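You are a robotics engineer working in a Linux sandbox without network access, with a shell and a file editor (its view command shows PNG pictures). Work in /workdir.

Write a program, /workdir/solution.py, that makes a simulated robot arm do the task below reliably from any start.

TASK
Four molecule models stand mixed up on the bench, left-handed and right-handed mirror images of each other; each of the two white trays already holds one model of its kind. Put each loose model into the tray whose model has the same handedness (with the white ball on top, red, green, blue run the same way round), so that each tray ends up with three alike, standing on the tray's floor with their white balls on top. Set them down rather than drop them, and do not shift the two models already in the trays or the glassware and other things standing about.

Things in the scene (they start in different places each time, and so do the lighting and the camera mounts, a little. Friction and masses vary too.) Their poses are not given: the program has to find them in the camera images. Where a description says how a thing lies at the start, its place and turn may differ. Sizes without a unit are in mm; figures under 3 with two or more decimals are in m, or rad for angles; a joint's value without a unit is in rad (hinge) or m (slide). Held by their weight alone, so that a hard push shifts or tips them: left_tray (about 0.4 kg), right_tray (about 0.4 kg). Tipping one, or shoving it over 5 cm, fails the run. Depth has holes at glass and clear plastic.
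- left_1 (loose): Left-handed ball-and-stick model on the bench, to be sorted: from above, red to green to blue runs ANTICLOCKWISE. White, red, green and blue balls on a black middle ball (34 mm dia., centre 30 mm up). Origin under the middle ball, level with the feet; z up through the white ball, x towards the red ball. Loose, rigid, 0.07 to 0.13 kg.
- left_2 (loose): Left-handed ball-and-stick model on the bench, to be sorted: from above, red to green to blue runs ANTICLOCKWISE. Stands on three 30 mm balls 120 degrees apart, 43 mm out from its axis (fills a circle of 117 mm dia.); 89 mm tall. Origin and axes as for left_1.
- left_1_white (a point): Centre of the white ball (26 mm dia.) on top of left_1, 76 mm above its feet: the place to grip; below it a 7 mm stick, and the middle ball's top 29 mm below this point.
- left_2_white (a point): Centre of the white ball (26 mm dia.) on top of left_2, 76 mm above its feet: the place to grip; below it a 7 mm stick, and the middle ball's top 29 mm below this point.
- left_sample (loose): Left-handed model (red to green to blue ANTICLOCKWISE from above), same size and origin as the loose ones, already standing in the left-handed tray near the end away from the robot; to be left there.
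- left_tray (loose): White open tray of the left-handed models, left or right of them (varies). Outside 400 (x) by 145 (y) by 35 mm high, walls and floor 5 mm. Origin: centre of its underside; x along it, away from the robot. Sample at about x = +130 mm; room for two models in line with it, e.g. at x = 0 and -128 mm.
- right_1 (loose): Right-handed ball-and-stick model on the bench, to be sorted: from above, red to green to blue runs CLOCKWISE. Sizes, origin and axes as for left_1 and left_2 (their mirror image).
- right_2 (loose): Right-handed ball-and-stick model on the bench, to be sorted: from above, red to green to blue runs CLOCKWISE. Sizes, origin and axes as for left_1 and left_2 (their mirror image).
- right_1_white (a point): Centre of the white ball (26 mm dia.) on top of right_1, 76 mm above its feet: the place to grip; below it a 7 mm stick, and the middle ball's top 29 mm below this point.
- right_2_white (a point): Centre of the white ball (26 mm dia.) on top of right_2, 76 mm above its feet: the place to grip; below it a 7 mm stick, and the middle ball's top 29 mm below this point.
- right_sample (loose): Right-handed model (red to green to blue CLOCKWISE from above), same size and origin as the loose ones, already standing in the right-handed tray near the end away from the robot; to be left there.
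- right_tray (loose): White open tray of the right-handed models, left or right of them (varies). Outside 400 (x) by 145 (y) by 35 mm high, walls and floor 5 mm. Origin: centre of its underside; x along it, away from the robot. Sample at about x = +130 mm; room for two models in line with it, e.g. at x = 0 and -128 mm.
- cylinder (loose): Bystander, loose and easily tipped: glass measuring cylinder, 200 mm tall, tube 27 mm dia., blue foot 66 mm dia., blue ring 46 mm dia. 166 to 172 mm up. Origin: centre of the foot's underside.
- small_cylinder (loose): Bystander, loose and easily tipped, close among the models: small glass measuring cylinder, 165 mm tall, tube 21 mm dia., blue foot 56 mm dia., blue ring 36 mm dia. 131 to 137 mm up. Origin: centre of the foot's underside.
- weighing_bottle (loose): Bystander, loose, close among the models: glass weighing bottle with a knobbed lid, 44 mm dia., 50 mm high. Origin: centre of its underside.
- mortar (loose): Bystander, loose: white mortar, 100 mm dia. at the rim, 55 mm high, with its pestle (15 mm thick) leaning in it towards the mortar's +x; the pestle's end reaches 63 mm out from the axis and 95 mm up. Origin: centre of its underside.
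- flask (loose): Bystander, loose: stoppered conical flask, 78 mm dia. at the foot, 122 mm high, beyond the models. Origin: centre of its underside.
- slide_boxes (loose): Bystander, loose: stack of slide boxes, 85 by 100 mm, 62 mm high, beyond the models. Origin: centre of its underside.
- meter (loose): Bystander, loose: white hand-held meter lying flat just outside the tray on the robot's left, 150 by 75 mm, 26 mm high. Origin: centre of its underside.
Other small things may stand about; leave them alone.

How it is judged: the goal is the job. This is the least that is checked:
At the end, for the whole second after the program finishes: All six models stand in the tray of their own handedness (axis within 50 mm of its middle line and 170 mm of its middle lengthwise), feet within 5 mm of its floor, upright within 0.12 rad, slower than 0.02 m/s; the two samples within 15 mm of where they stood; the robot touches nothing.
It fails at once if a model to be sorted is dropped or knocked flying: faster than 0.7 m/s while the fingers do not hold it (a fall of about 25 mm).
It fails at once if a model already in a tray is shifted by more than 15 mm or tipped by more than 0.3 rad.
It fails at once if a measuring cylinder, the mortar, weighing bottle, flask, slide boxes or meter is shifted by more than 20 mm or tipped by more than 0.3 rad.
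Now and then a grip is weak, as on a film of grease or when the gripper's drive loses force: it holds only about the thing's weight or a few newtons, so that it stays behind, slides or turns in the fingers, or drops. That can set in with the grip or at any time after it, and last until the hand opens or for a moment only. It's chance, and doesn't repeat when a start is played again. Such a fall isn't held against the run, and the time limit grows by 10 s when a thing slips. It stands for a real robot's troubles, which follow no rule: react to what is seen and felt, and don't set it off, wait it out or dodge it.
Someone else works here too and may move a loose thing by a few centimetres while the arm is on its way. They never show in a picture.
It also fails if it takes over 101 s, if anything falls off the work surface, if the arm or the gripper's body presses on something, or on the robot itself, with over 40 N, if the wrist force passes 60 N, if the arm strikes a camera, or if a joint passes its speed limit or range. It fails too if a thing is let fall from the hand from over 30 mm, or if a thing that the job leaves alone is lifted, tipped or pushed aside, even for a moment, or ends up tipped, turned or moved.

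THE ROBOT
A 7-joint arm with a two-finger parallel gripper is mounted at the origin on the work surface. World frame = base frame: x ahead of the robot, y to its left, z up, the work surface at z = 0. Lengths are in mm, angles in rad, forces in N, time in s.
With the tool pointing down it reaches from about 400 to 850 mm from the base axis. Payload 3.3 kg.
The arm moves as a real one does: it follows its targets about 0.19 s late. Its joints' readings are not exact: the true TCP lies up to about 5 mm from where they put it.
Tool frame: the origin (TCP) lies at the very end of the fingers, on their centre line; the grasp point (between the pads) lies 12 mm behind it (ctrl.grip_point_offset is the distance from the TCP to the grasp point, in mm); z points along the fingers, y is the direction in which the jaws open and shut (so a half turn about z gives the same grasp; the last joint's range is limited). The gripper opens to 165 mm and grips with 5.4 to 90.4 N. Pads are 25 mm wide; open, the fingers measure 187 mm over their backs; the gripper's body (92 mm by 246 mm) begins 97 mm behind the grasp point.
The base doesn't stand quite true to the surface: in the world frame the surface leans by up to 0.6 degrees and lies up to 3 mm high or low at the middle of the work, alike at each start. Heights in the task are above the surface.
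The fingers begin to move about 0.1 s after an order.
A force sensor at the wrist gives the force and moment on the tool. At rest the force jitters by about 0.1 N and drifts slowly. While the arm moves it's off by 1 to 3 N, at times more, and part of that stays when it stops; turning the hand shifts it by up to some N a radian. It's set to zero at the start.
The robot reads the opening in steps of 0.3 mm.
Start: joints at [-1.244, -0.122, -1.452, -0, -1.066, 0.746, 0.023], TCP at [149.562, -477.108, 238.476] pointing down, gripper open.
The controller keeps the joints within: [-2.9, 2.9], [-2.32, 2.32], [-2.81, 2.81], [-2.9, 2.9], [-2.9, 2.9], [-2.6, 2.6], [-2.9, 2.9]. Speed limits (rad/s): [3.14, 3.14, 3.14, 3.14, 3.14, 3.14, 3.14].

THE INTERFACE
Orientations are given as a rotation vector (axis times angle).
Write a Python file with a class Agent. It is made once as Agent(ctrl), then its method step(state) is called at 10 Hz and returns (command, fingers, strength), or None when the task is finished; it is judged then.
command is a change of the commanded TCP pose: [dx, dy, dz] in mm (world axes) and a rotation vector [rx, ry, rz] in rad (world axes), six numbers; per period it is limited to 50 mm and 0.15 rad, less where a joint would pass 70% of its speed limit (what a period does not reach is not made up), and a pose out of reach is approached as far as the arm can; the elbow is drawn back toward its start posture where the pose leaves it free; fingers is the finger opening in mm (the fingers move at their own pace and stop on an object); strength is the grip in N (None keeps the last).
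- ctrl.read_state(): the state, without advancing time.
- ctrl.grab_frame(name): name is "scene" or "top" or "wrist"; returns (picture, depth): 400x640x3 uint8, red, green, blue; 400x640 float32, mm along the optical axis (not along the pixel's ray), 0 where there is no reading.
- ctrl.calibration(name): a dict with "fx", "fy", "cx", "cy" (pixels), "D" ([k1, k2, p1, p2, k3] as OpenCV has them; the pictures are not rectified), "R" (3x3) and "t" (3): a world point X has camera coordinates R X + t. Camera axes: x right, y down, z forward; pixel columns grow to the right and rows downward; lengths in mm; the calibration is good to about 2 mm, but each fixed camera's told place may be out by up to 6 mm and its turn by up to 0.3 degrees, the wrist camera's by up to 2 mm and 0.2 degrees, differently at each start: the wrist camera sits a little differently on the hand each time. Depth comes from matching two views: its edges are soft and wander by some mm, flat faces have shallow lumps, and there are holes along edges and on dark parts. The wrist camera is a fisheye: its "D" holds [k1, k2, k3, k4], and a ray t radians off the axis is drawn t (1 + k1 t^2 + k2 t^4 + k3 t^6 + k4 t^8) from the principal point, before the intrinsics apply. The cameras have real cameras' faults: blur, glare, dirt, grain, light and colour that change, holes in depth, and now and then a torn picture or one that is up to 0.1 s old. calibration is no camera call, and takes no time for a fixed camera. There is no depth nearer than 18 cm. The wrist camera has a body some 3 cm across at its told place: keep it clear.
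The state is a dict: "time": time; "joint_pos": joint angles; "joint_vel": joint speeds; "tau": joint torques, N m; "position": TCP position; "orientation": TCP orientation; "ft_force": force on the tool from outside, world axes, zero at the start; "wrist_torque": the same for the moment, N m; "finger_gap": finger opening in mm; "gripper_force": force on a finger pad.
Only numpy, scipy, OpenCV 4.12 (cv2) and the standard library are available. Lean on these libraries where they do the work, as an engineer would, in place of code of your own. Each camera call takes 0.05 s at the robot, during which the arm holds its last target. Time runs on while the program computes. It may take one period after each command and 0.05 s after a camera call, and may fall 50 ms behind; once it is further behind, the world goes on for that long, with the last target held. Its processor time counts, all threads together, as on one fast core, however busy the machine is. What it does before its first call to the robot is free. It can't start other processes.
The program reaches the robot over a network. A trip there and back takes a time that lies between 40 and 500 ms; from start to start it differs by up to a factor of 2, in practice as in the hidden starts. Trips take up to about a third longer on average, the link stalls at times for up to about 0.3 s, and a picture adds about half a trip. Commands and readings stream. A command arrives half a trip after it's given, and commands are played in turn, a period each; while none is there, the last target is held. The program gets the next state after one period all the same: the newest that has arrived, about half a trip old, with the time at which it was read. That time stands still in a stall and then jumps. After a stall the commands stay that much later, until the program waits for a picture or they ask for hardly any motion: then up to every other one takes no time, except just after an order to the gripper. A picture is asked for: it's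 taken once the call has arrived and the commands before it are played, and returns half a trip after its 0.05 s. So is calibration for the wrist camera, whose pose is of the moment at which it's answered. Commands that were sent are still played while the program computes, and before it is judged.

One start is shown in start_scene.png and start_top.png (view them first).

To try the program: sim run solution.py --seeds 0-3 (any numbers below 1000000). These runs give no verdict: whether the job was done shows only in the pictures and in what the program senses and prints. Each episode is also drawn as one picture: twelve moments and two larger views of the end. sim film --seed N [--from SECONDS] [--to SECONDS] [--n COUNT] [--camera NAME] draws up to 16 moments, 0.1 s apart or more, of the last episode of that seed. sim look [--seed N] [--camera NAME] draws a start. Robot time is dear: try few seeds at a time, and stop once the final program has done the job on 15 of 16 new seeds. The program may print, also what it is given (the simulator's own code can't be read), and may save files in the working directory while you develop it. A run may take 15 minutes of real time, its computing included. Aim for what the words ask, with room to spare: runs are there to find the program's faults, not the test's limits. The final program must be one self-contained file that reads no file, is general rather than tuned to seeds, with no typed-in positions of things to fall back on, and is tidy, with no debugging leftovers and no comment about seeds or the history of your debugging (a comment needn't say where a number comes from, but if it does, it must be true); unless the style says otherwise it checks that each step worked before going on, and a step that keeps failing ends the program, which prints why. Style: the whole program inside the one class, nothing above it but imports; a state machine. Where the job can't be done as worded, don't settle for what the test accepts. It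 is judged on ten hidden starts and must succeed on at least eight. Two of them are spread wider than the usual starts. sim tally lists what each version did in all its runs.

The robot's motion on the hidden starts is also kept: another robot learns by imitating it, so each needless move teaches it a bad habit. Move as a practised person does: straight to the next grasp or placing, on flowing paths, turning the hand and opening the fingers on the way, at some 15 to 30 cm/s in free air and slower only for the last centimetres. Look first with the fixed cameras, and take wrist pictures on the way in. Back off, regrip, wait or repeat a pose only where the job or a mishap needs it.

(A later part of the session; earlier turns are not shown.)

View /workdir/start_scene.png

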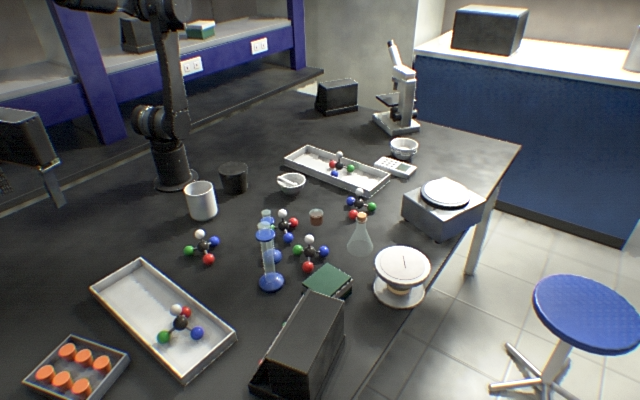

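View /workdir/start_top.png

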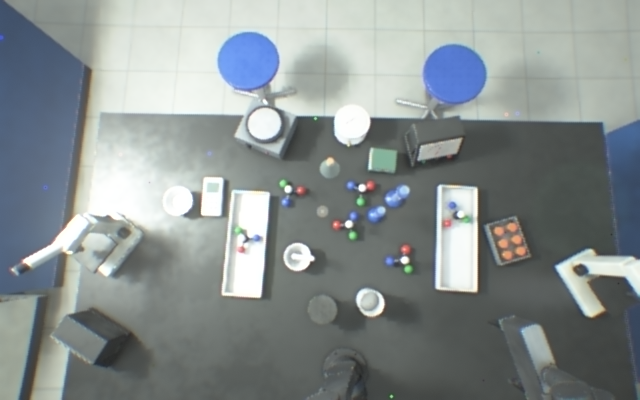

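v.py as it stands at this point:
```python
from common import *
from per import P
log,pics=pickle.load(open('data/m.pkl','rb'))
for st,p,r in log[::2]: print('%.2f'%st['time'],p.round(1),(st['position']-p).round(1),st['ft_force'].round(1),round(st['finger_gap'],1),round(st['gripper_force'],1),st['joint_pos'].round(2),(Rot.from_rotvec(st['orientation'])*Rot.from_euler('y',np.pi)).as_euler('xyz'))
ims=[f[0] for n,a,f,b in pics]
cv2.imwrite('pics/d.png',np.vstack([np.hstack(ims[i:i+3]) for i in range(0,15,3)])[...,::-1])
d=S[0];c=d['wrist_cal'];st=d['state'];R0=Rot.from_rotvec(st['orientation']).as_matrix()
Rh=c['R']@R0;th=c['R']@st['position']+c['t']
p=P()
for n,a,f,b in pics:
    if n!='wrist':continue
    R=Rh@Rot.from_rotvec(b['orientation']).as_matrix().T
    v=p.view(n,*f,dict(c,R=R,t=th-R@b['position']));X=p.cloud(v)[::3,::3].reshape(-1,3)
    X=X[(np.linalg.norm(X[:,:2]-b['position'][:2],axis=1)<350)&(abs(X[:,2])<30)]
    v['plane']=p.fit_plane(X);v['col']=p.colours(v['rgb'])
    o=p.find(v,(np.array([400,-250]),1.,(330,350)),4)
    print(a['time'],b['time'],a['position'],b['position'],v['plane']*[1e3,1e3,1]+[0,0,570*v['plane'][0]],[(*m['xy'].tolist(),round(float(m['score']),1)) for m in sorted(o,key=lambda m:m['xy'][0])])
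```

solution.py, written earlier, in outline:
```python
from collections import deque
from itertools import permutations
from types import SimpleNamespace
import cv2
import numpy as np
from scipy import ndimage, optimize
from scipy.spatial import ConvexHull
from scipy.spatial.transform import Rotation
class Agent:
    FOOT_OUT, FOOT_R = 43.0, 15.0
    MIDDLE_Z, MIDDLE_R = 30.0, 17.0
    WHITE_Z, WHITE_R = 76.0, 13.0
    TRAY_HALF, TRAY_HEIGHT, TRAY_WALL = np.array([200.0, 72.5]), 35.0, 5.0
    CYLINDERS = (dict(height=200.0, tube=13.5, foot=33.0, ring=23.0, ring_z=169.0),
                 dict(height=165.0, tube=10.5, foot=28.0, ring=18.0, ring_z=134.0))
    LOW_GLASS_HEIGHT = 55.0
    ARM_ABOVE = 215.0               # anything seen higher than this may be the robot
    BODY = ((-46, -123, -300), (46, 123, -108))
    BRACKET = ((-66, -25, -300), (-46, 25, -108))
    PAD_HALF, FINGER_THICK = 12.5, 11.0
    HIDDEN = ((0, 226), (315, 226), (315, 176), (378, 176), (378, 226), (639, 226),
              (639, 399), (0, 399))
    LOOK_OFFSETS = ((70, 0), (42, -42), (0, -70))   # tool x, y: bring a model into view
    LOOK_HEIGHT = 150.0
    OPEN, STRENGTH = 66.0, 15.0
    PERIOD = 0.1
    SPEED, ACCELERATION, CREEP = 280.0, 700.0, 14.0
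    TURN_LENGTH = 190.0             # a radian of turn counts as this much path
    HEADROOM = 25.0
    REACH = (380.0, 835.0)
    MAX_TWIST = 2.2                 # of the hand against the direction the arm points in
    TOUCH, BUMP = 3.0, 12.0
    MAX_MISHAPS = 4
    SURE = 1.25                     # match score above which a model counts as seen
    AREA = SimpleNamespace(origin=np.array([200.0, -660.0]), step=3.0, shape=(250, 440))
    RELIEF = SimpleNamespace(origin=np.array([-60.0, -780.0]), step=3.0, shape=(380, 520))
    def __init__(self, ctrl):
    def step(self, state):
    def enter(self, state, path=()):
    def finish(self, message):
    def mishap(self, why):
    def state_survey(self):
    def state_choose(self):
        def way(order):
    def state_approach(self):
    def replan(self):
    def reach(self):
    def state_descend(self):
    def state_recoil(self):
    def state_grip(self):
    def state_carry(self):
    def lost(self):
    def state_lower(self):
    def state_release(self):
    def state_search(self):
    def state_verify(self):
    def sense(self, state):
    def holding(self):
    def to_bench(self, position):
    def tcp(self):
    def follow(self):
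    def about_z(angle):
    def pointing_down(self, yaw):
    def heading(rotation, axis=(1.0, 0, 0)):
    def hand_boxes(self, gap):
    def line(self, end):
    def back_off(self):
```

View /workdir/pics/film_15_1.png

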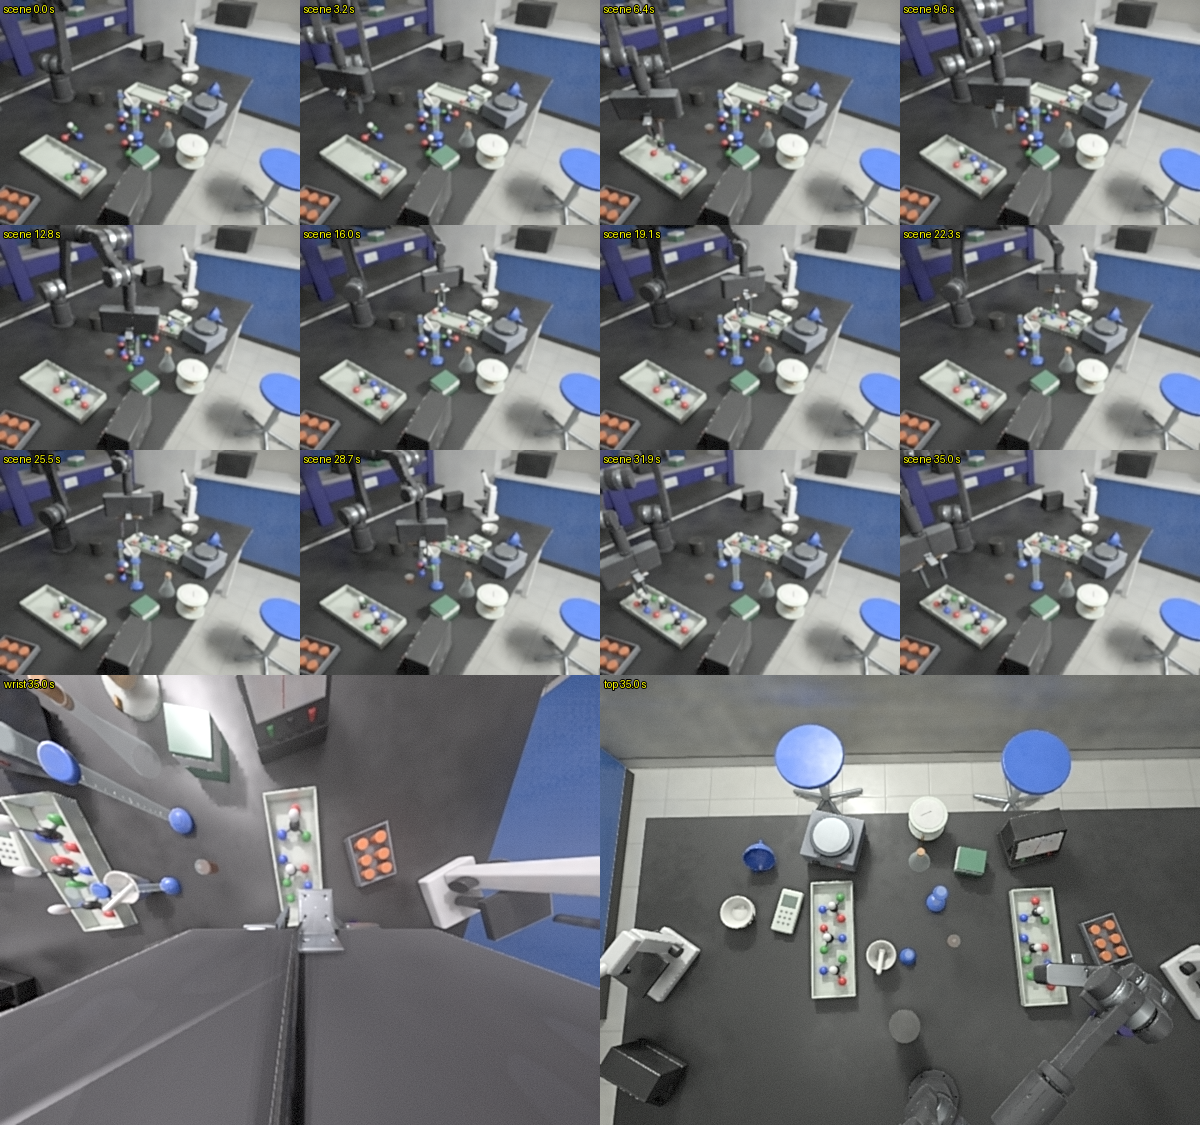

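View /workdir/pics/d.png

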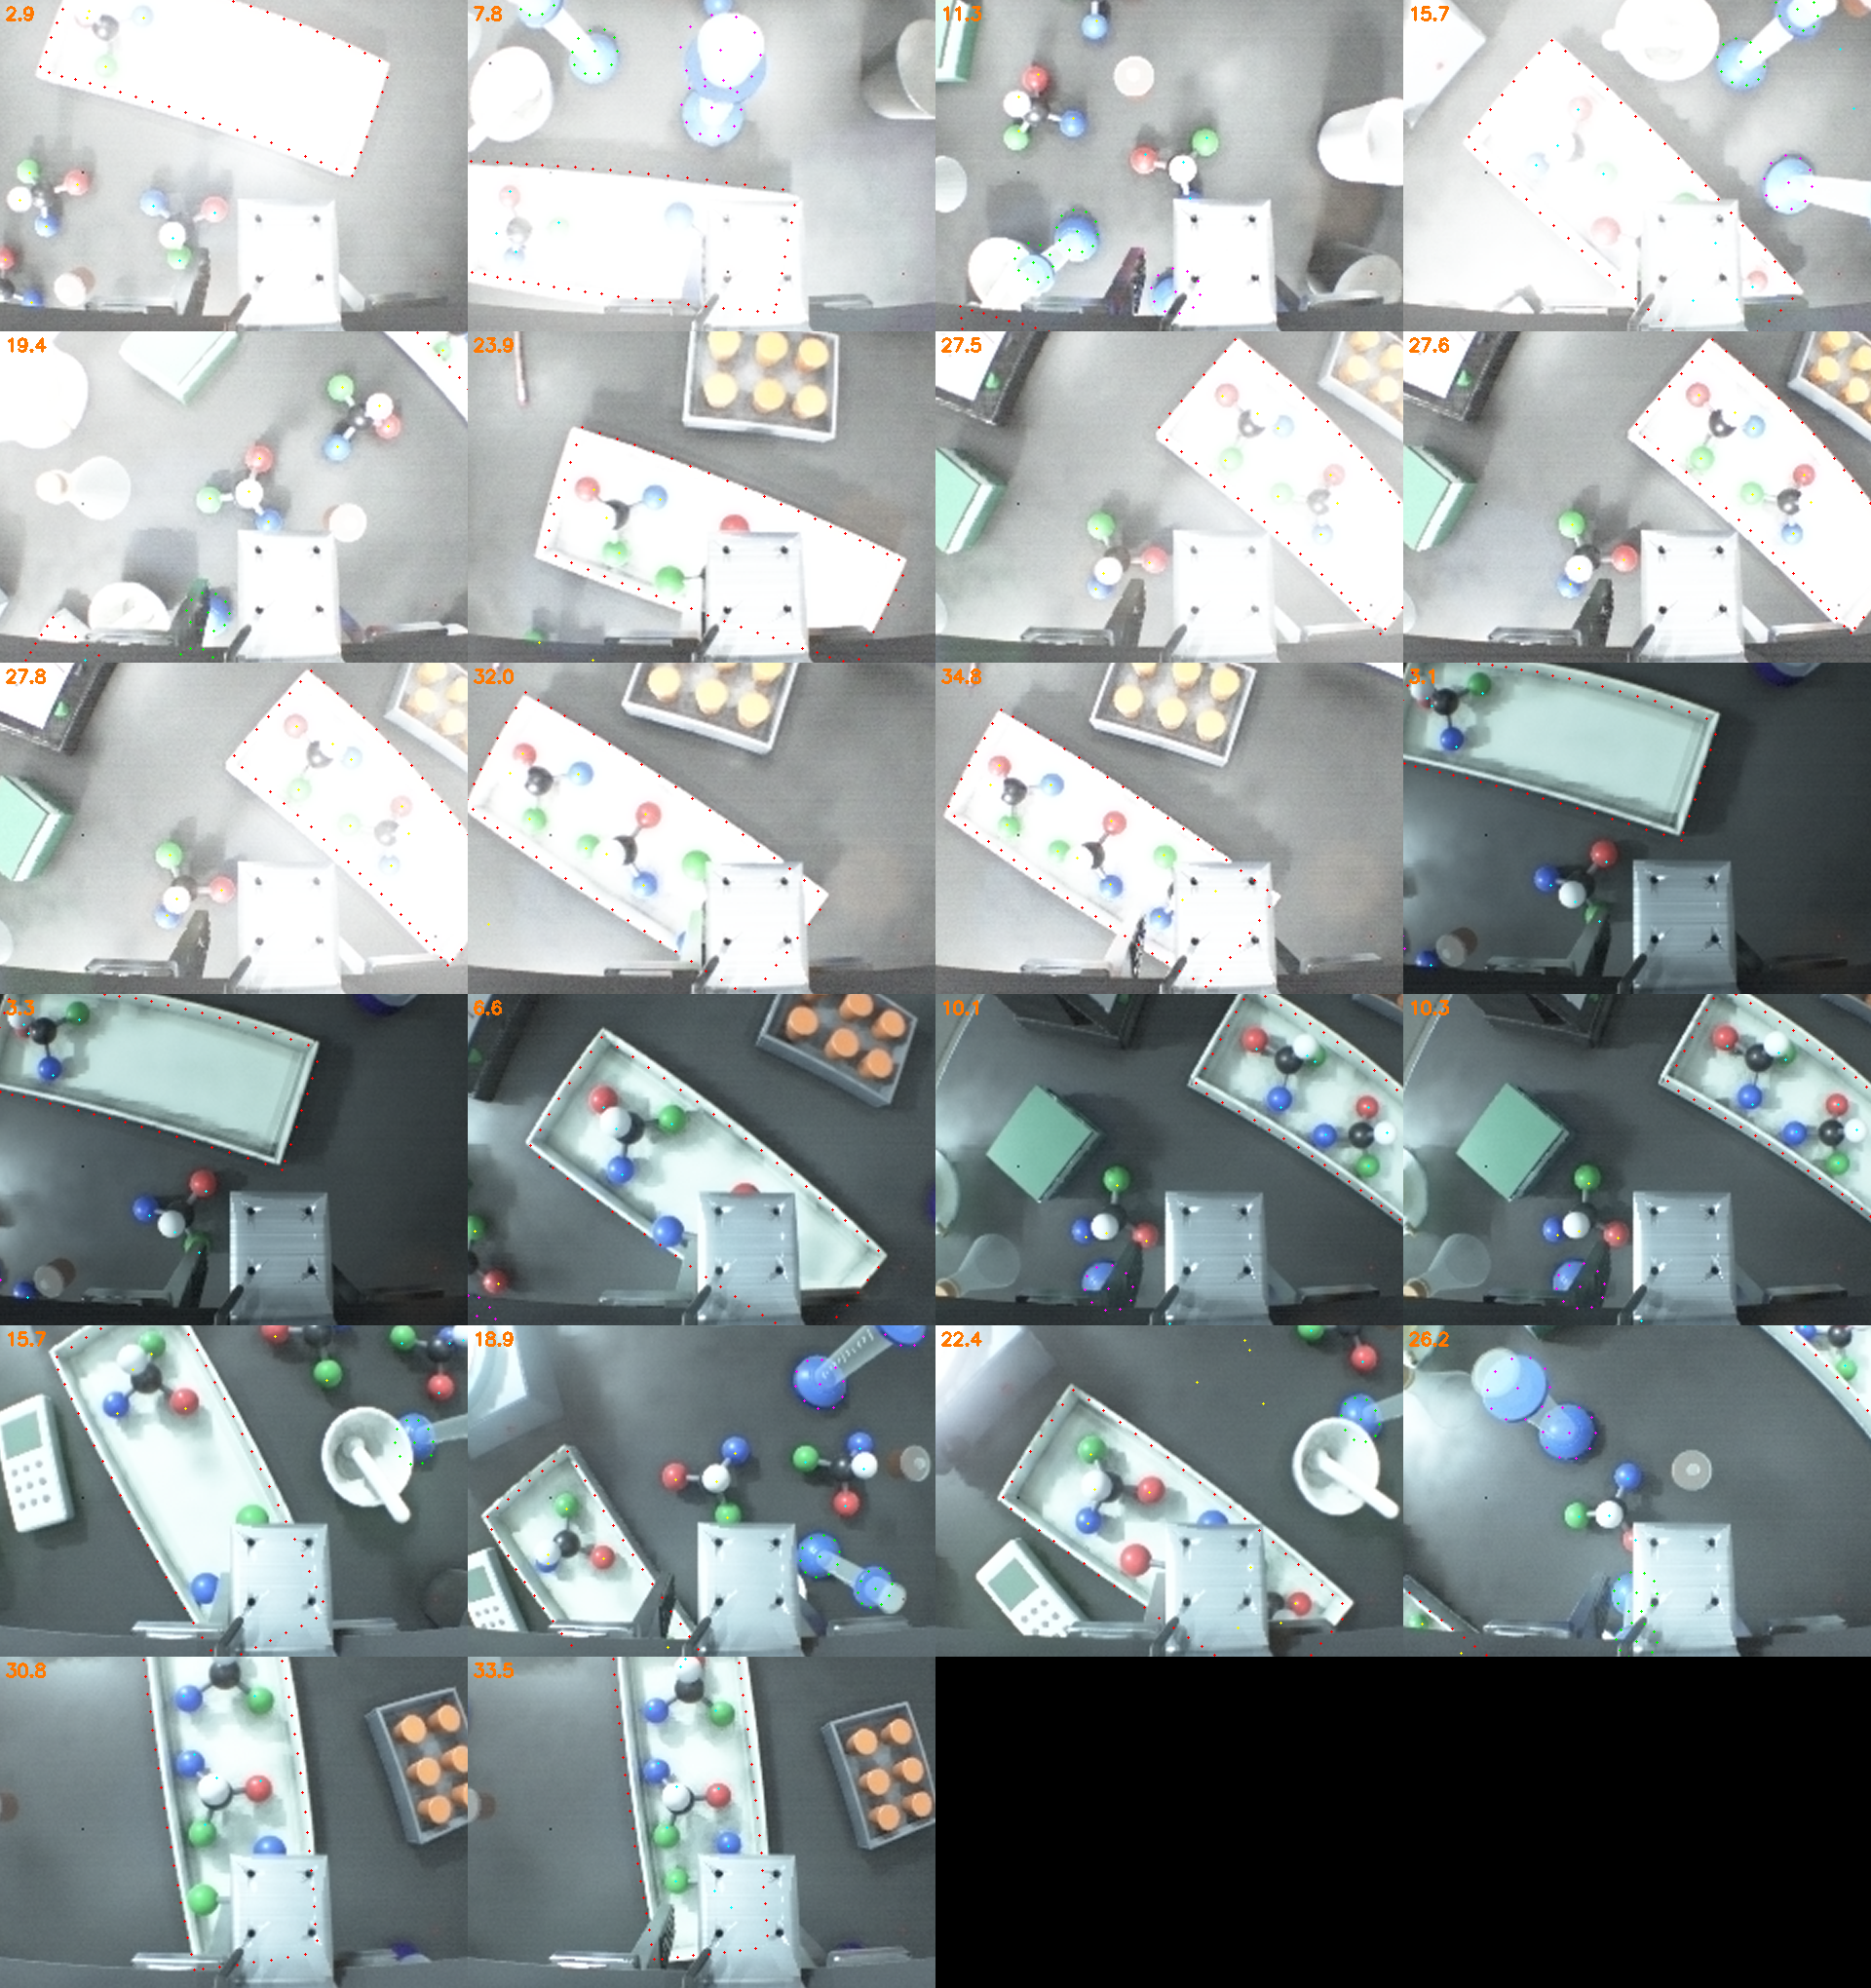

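```bash
cd /workdir; ls runs; cat > v.py <<'E'
import sys,pickle,glob,numpy as np,cv2,time
from solution import Agent
from types import SimpleNamespace as N
np.set_printoptions(precision=1,suppress=True,linewidth=170)
class C:
    def calibration(s,n): return d['cal'][n]
for k,f in enumerate(sorted(glob.glob('runs/*.pkl'))):
    d=pickle.load(open(f,'rb'));a=Agent(C());cam=a.camera('wrist');a.trays=d['trays'];a.cylinders=d['cyl']
    if k==0:
      for st,n,g,r,dt in d['log'][:85]: print('%.2f'%st['time'],n[6:],g,st['position']-g,st['ft_force'],'%.1f %.1f v=%.0f cpu %.2f'%(st['finger_gap'],st['gripper_force'],np.linalg.norm(r[0][:3])*10,dt))
    for fr in d['frames']:
        if fr['name']!='wrist':continue
        cam.R,cam.t=fr['R'],fr['t'];a.models=[N(**m) for m in fr['models']]
        seen=np.ones((400,640),np.uint8);cv2.fillPoly(seen,[np.array(a.HIDDEN,np.int32)],0)
        t0=time.time();v=a.view(cam,*fr['frame'],seen);p=fr['state']['position'];t1=time.time()
        a.goal=p;a.bias=np.zeros(3);a.register(v)
        t=min(a.trays,key=lambda t:np.linalg.norm(t.xy-p[:2]));g=a.window(t.xy,250,3.)
        q=a.fit_tray(a.ridges(v,g),g,t.xy,t.yaw);t2=time.time()
        o=[(m,a.refind(m,[v],18)) for m in a.models if np.linalg.norm(m.pos[:2]-p[:2])<300]
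        print(fr['at'],'dz %.1f'%a.bias[2],'tray',q.xy-t.xy,'%.3f %.1f'%(q.yaw-t.yaw,q.score),[((b.pos-m.pos)[:2].round().tolist(),round(float(b.score),1)) for m,b in o if b.score>1],'%.3f %.3f %.3f'%(t1-t0,t2-t1,(time.time()-t2)/len(o)))
E
python3 v.py
```

```text
18845161.pkl
18845161.txt
18845174.pkl
18845174.txt
0.00 approach [ 153.2 -473.2  236.1] [-2.3 -2.4 -0.2] [0. 0. 0.] 165.3 0.0 v=33 cpu 0.59
1.01 approach [ 159.9 -466.2  236.9] [-9.  -9.3 -1. ] [ 0.  -0.1 -0.1] 165.3 0.0 v=97 cpu 0.00
1.12 approach [ 171.1 -454.6  237.5] [-20.1 -21.   -1.6] [-0.3  0.  -0.1] 163.4 0.0 v=162 cpu 0.00
1.22 approach [ 186.8 -438.2  235.9] [-35.1 -37.1   1.1] [ 0.4 -0.4 -0.2] 142.8 0.0 v=227 cpu 0.00
1.31 approach [ 205.  -419.2  230.4] [-49.9 -51.9   7.8] [-1.6 -0.4 -0.1] 119.3 0.0 v=269 cpu 0.00
1.41 approach [ 222.7 -400.7  222.1] [-59.  -61.7  17. ] [-1.  -0.  -0.3] 92.9 0.0 v=270 cpu 0.00
1.51 approach [ 240.4 -382.3  213.4] [-63.7 -67.4  25.2] [-0.2 -0.2  0.1] 70.8 0.0 v=270 cpu 0.00
1.62 approach [ 258.  -363.8  204.7] [-64.  -68.3  30.4] [-0.5  0.3  0.8] 66.5 0.0 v=270 cpu 0.00
1.71 approach [ 275.7 -345.4  196. ] [-65.8 -70.5  33.6] [0.2 0.2 0.1] 66.0 0.0 v=270 cpu 0.00
1.81 approach [ 293.4 -327.   187.4] [-65.8 -70.6  35. ] [-0.5  0.3 -0.5] 66.0 0.0 v=270 cpu 0.00
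1.91 approach [ 311.  -308.5  178.7] [-65.7 -70.6  35.7] [ 0.4 -0.2  0. ] 66.0 0.0 v=270 cpu 0.00
2.01 approach [ 328.3 -290.5  170.2] [-65.9 -70.7  35.8] [ 0.  -0.3 -0. ] 66.0 0.0 v=264 cpu 0.00
2.10 approach [ 342.  -276.1  163.4] [-63.6 -68.1  34.7] [-0.2  0.2  0.4] 66.0 0.0 v=210 cpu 0.00
2.22 approach [ 351.5 -266.2  158.8] [-53.1 -56.1  29.1] [-1.1 -0.4 -0. ] 66.0 0.0 v=145 cpu 0.00
2.32 approach [ 357.4 -260.1  155.9] [-42.5 -43.8  23.5] [-0.2  1.2  0.7] 66.0 0.0 v=90 cpu 0.00
2.42 approach [ 361.  -256.2  154.1] [-31.  -31.7  18. ] [ 0.7  0.6 -0.8] 66.0 0.0 v=56 cpu 0.00
2.51 approach [ 363.1 -254.1  153.1] [-22.  -21.9  14.2] [-0.1  0.2 -0.9] 66.0 0.0 v=31 cpu 0.00
2.61 approach [ 364.1 -253.1  152.6] [-14.3 -13.6  10.6] [ 0.4  0.6 -0.5] 66.0 0.0 v=15 cpu 0.00
2.72 descend [ 366.7 -252.3  151.1] [-10.7  -8.5   8.7] [ 0.3  1.  -0.9] 66.0 0.0 v=31 cpu 0.05
3.00 descend [ 374.3 -250.   146.6] [-12.4  -5.2   9.1] [-0.  -0.1 -0.1] 66.0 0.0 v=91 cpu 0.00
3.09 descend [ 387.1 -246.2  139.2] [-24.6  -8.7  16.1] [-0.   0.4  0. ] 66.0 0.0 v=152 cpu 0.00
3.20 descend [ 404.8 -240.9  128.6] [-41.3 -12.7  25.1] [-1.4  0.3  0.8] 66.0 0.0 v=214 cpu 0.00
3.29 descend [ 421.5 -235.8  112. ] [-53.7 -17.5  37.9] [-2.  -2.2  0.2] 66.0 0.0 v=240 cpu 0.00
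3.40 descend [ 429.3 -233.3   94.6] [-50.7 -16.3  48.1] [-1.6 -0.3  0.5] 66.0 0.0 v=192 cpu 0.00
3.49 descend [ 431.6 -232.6   81.6] [-38.9 -13.5  53.2] [-0.4  0.5  0.3] 66.0 0.0 v=132 cpu 0.00
3.59 descend [ 431.9 -232.4   73.3] [-22.2  -9.4  49.4] [-0.1  0.2 -0.7] 66.0 0.0 v=84 cpu 0.00
3.70 descend [ 431.9 -232.3   68. ] [-8.4 -5.2 40.7] [ 0.9 -0.1  0.4] 66.0 0.0 v=52 cpu 0.00
3.78 descend [ 432.  -232.3   65.1] [-4.2 -3.2 31.9] [ 0.5 -0.  -0.1] 66.0 0.0 v=30 cpu 0.00
3.90 descend [ 432.  -232.3   63.6] [-2.1 -1.9 20.1] [ 0.2 -0.  -1.2] 66.0 0.0 v=15 cpu 0.00
3.99 grip [ 432.  -232.3   63.6] [-1.5 -1.6 12.9] [-0.2  0.7 -0.2] 66.0 0.0 v=0 cpu 0.00
4.10 grip [ 432.  -232.3   63.6] [-1.3 -1.6  7.6] [-0.1  0.1 -0.4] 66.0 0.0 v=0 cpu 0.00
4.19 grip [ 432.  -232.3   63.6] [-1.3 -1.6  5. ] [-0.   0.  -0.3] 65.7 0.0 v=0 cpu 0.00
4.29 grip [ 432.  -232.3   63.6] [-1.2 -1.7  3.7] [-0.   0.2 -0.3] 47.5 0.0 v=0 cpu 0.00
4.39 grip [ 432.  -232.3   63.6] [-1.  -1.8  3.3] [-0.6 -0.8 -0.7] 25.1 15.1 v=0 cpu 0.00
4.49 carry [ 431.8 -231.9   67. ] [-0.9 -2.1 -0.2] [-0.1 -0.1  0.8] 25.1 15.0 v=34 cpu 0.01
4.59 carry [ 431.4 -230.5   77. ] [ -0.3  -3.6 -10.2] [ 0.1 -0.1  1.6] 25.1 15.0 v=101 cpu 0.00
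4.69 carry [ 429.8 -225.2   92.9] [  1.3  -8.9 -26.1] [-0.2 -0.5  1.7] 25.1 15.0 v=168 cpu 0.00
4.79 carry [ 425.9 -212.1  111.9] [  4.7 -21.8 -45. ] [ 1.1 -0.7 -1.8] 25.1 15.0 v=235 cpu 0.00
4.88 carry [ 419.9 -191.1  128.5] [  7.7 -40.6 -57.8] [-0.1 -0.2 -2.8] 25.1 15.0 v=273 cpu 0.00
4.99 carry [ 413.7 -168.7  142.9] [ 12.9 -60.6 -59.1] [-0.4 -1.9 -2.2] 25.1 15.0 v=274 cpu 0.00
5.09 carry [ 407.6 -145.4  156.1] [ 18.3 -75.1 -55. ] [-0.  -1.1 -2.2] 25.1 15.0 v=274 cpu 0.00
5.20 carry [ 401.9 -121.5  168.1] [ 20.1 -82.  -48.2] [ 0.3 -1.5 -1.7] 25.1 15.0 v=274 cpu 0.00
5.29 carry [396.8 -97.4 180. ] [ 20.7 -87.9 -45.4] [ 0.3 -0.8 -1.7] 25.1 15.0 v=274 cpu 0.00
5.40 carry [392.5 -73.1 192. ] [ 20.1 -88.6 -40.6] [-0.6  0.4 -2.2] 25.1 15.0 v=274 cpu 0.00
5.49 carry [389.  -48.8 204.1] [ 19.  -91.8 -39.9] [-0.2 -0.7 -0.5] 25.1 15.0 v=274 cpu 0.00
5.59 carry [386.6 -24.3 216.2] [ 15.9 -92.2 -40. ] [-0.8  0.4 -0.4] 25.1 15.0 v=274 cpu 0.00
5.69 carry [385.1   0.2 228.4] [ 11.  -92.1 -41.7] [ 0.1  0.1 -0.7] 25.1 15.0 v=274 cpu 0.00
5.79 carry [384.8  24.7 240.6] [  5.7 -92.  -42.3] [-0.6 -0.8 -1. ] 25.1 15.0 v=274 cpu 0.00
5.89 carry [385.6  49.2 252.8] [  1.8 -91.9 -42.5] [-0.1 -1.1 -0.6] 25.1 15.0 v=274 cpu 0.00
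5.99 carry [387.5  73.7 264.9] [ -2.  -91.5 -42.5] [ 0.7  1.2 -0.9] 25.1 15.0 v=274 cpu 0.00
6.09 carry [390.5  98.1 277. ] [ -6.  -91.8 -42.2] [ 0.2  0.3 -2. ] 25.1 15.0 v=274 cpu 0.00
6.19 carry [394.7 123.5 286.2] [-10.2 -92.9 -38.5] [-0.4 -0.7 -1. ] 25.1 15.0 v=274 cpu 0.00
6.30 carry [400.2 149.8 291.2] [-14.7 -93.  -30.2] [-1.  -0.8 -1.1] 25.1 15.0 v=273 cpu 0.00
6.40 carry [406.7 176.4 292.4] [-19.5 -95.4 -19.6] [-0.5 -0.1 -1.6] 25.1 15.0 v=274 cpu 0.00
6.49 carry [413.9 202.6 291.6] [-24.1 -99.1  -9.3] [-1.1 -0.1 -1.5] 25.1 15.0 v=272 cpu 0.00
6.59 carry [420.2 223.9 283.3] [-26.1 -95.2   6.6] [-0.6 -0.6 -1.2] 25.1 15.0 v=238 cpu 0.00
6.70 carry [425.1 239.9 266.1] [-24.7 -83.   28.1] [ 1.2 -0.2 -0.2] 25.1 15.0 v=239 cpu 0.00
6.79 carry [428.7 251.3 241.5] [-21.5 -70.5  53.3] [ 0.5  0.2 -0.6] 25.1 15.0 v=274 cpu 0.00
6.90 carry [432.2 262.  216.5] [-18.3 -56.   73.4] [-0.2  0.6  1.6] 25.1 15.0 v=275 cpu 0.00
6.98 carry [435.7 272.7 191.4] [-17.5 -50.5  89.3] [-0.3  0.7 -0.3] 25.1 15.0 v=275 cpu 0.00
7.09 carry [439.  282.8 166.1] [-14.6 -43.1  96.6] [-0.3  1.   0.7] 25.1 15.0 v=274 cpu 0.00
7.19 carry [441.1 289.1 143.5] [-12.6 -36.7  95.9] [ 0.1  0.7 -0.1] 25.1 15.0 v=236 cpu 0.00
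7.29 carry [442.  291.9 126.9] [ -9.8 -28.4  86.9] [-0.5 -0.1 -1.6] 25.1 15.0 v=169 cpu 0.00
7.39 carry [442.3 293.1 116.9] [ -6.7 -19.3  71.2] [-0.   0.9 -0.2] 25.1 15.0 v=101 cpu 0.00
7.50 carry [442.5 293.4 113.5] [ -4.2 -11.3  48.7] [ 0.2  0.9 -1.7] 25.1 15.0 v=34 cpu 0.00
7.60 lower [442.5 293.5 110.7] [-2.9 -6.6 32. ] [ 0.3  0.6 -2.7] 25.1 15.0 v=28 cpu 0.01
7.87 lower [442.5 293.5 102.5] [-1.5 -2.3 16.6] [ 0.4  0.1 -1.4] 25.1 15.0 v=81 cpu 0.00
7.97 lower [442.5 293.6  91.6] [-1.1 -1.9 25.7] [ 0.1  0.  -1. ] 25.1 15.0 v=109 cpu 0.00
8.07 lower [442.5 293.7  84.3] [-0.8 -1.6 30.3] [ 0.4  0.5 -0.6] 25.1 15.0 v=73 cpu 0.00
8.18 lower [442.5 293.7  79.6] [-0.8 -1.5 29.3] [-0.2  0.4 -0.5] 25.1 15.0 v=47 cpu 0.00
8.28 lower [442.5 293.8  76.8] [-1.1 -1.6 23.6] [ 0.2  0.1 -1.2] 25.1 15.0 v=28 cpu 0.00
8.37 lower [442.5 293.8  75.5] [-1.4 -1.8 17.4] [-0.1 -0.6 -1.7] 25.1 15.0 v=13 cpu 0.00
8.47 lower [442.5 293.8  74.1] [-1.5 -1.8 12.5] [-0.1 -0.1 -1.6] 25.1 15.0 v=14 cpu 0.00
8.57 lower [442.5 293.8  72.7] [-1.5 -1.7  9.7] [ 0.3  0.1 -1.7] 25.1 15.0 v=14 cpu 0.00
8.66 lower [442.5 293.8  71.3] [-1.4 -1.6  8.7] [ 0.  -0.4 -1.6] 25.1 15.0 v=14 cpu 0.00
8.76 lower [442.5 293.8  69.9] [-1.3 -1.5  8.3] [ 0.5  0.2 -1.3] 25.1 15.0 v=14 cpu 0.00
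8.87 lower [442.5 293.8  68.5] [-1.2 -1.5  8. ] [-0.   0.1 -1.4] 25.1 15.0 v=14 cpu 0.00
8.97 release [442.5 293.8  75.3] [-1.1 -1.5 -0. ] [ 0.2 -0.6  3.1] 25.1 15.0 v=69 cpu 0.00
9.07 release [442.5 293.8  75.3] [-0.6 -2.  -0.3] [-0.3  0.4  8. ] 25.1 15.0 v=0 cpu 0.00
9.18 release [442.5 293.8  75.3] [-0.5 -1.8 -0.5] [-0.  -0.7  2.3] 25.9 0.0 v=0 cpu 0.00
9.27 approach [442.5 293.8  78.8] [ 0.4 -1.  -4.3] [1.7 1.1 0.4] 43.3 0.0 v=35 cpu 0.02
9.37 approach [442.5 293.5  89.1] [ -1.5  -1.8 -14.7] [ 0.3  0.1 -0.6] 62.3 0.0 v=103 cpu 0.00
9.45 approach [442.7 291.1 106.1] [ -2.5   0.3 -31.3] [ 0.  -0.  -0.4] 65.5 0.0 v=172 cpu 0.00
9.57 approach [443.4 283.2 128.7] [ -3.5   8.5 -50.9] [ 0.2 -0.2 -1. ] 66.0 0.0 v=240 cpu 0.00
9.67 approach [444.9 268.  151.8] [ -4.9  24.  -66.7] [ 0.2 -0.5 -0.6] 66.0 0.0 v=276 cpu 0.00
Traceback (most recent call last):
  File "/workdir/v.py", line 18, in <module>
    q=a.fit_tray(a.ridges(v,g),g,t.xy,t.yaw);t2=time.time()
                 ~~~~~~~~^^^^^
  File "/workdir/solution.py", line 839, in ridges
    both = cv2.merge([np.clip(heights, 0, self.TRAY_HEIGHT) * known, known])
cv2.error: OpenCV(4.12.0) /io/opencv/modules/core/src/merge.dispatch.cpp:130: error: (-215:Assertion failed) mv[i].size == mv[0].size && mv[i].depth() == depth in function 'merge'
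```

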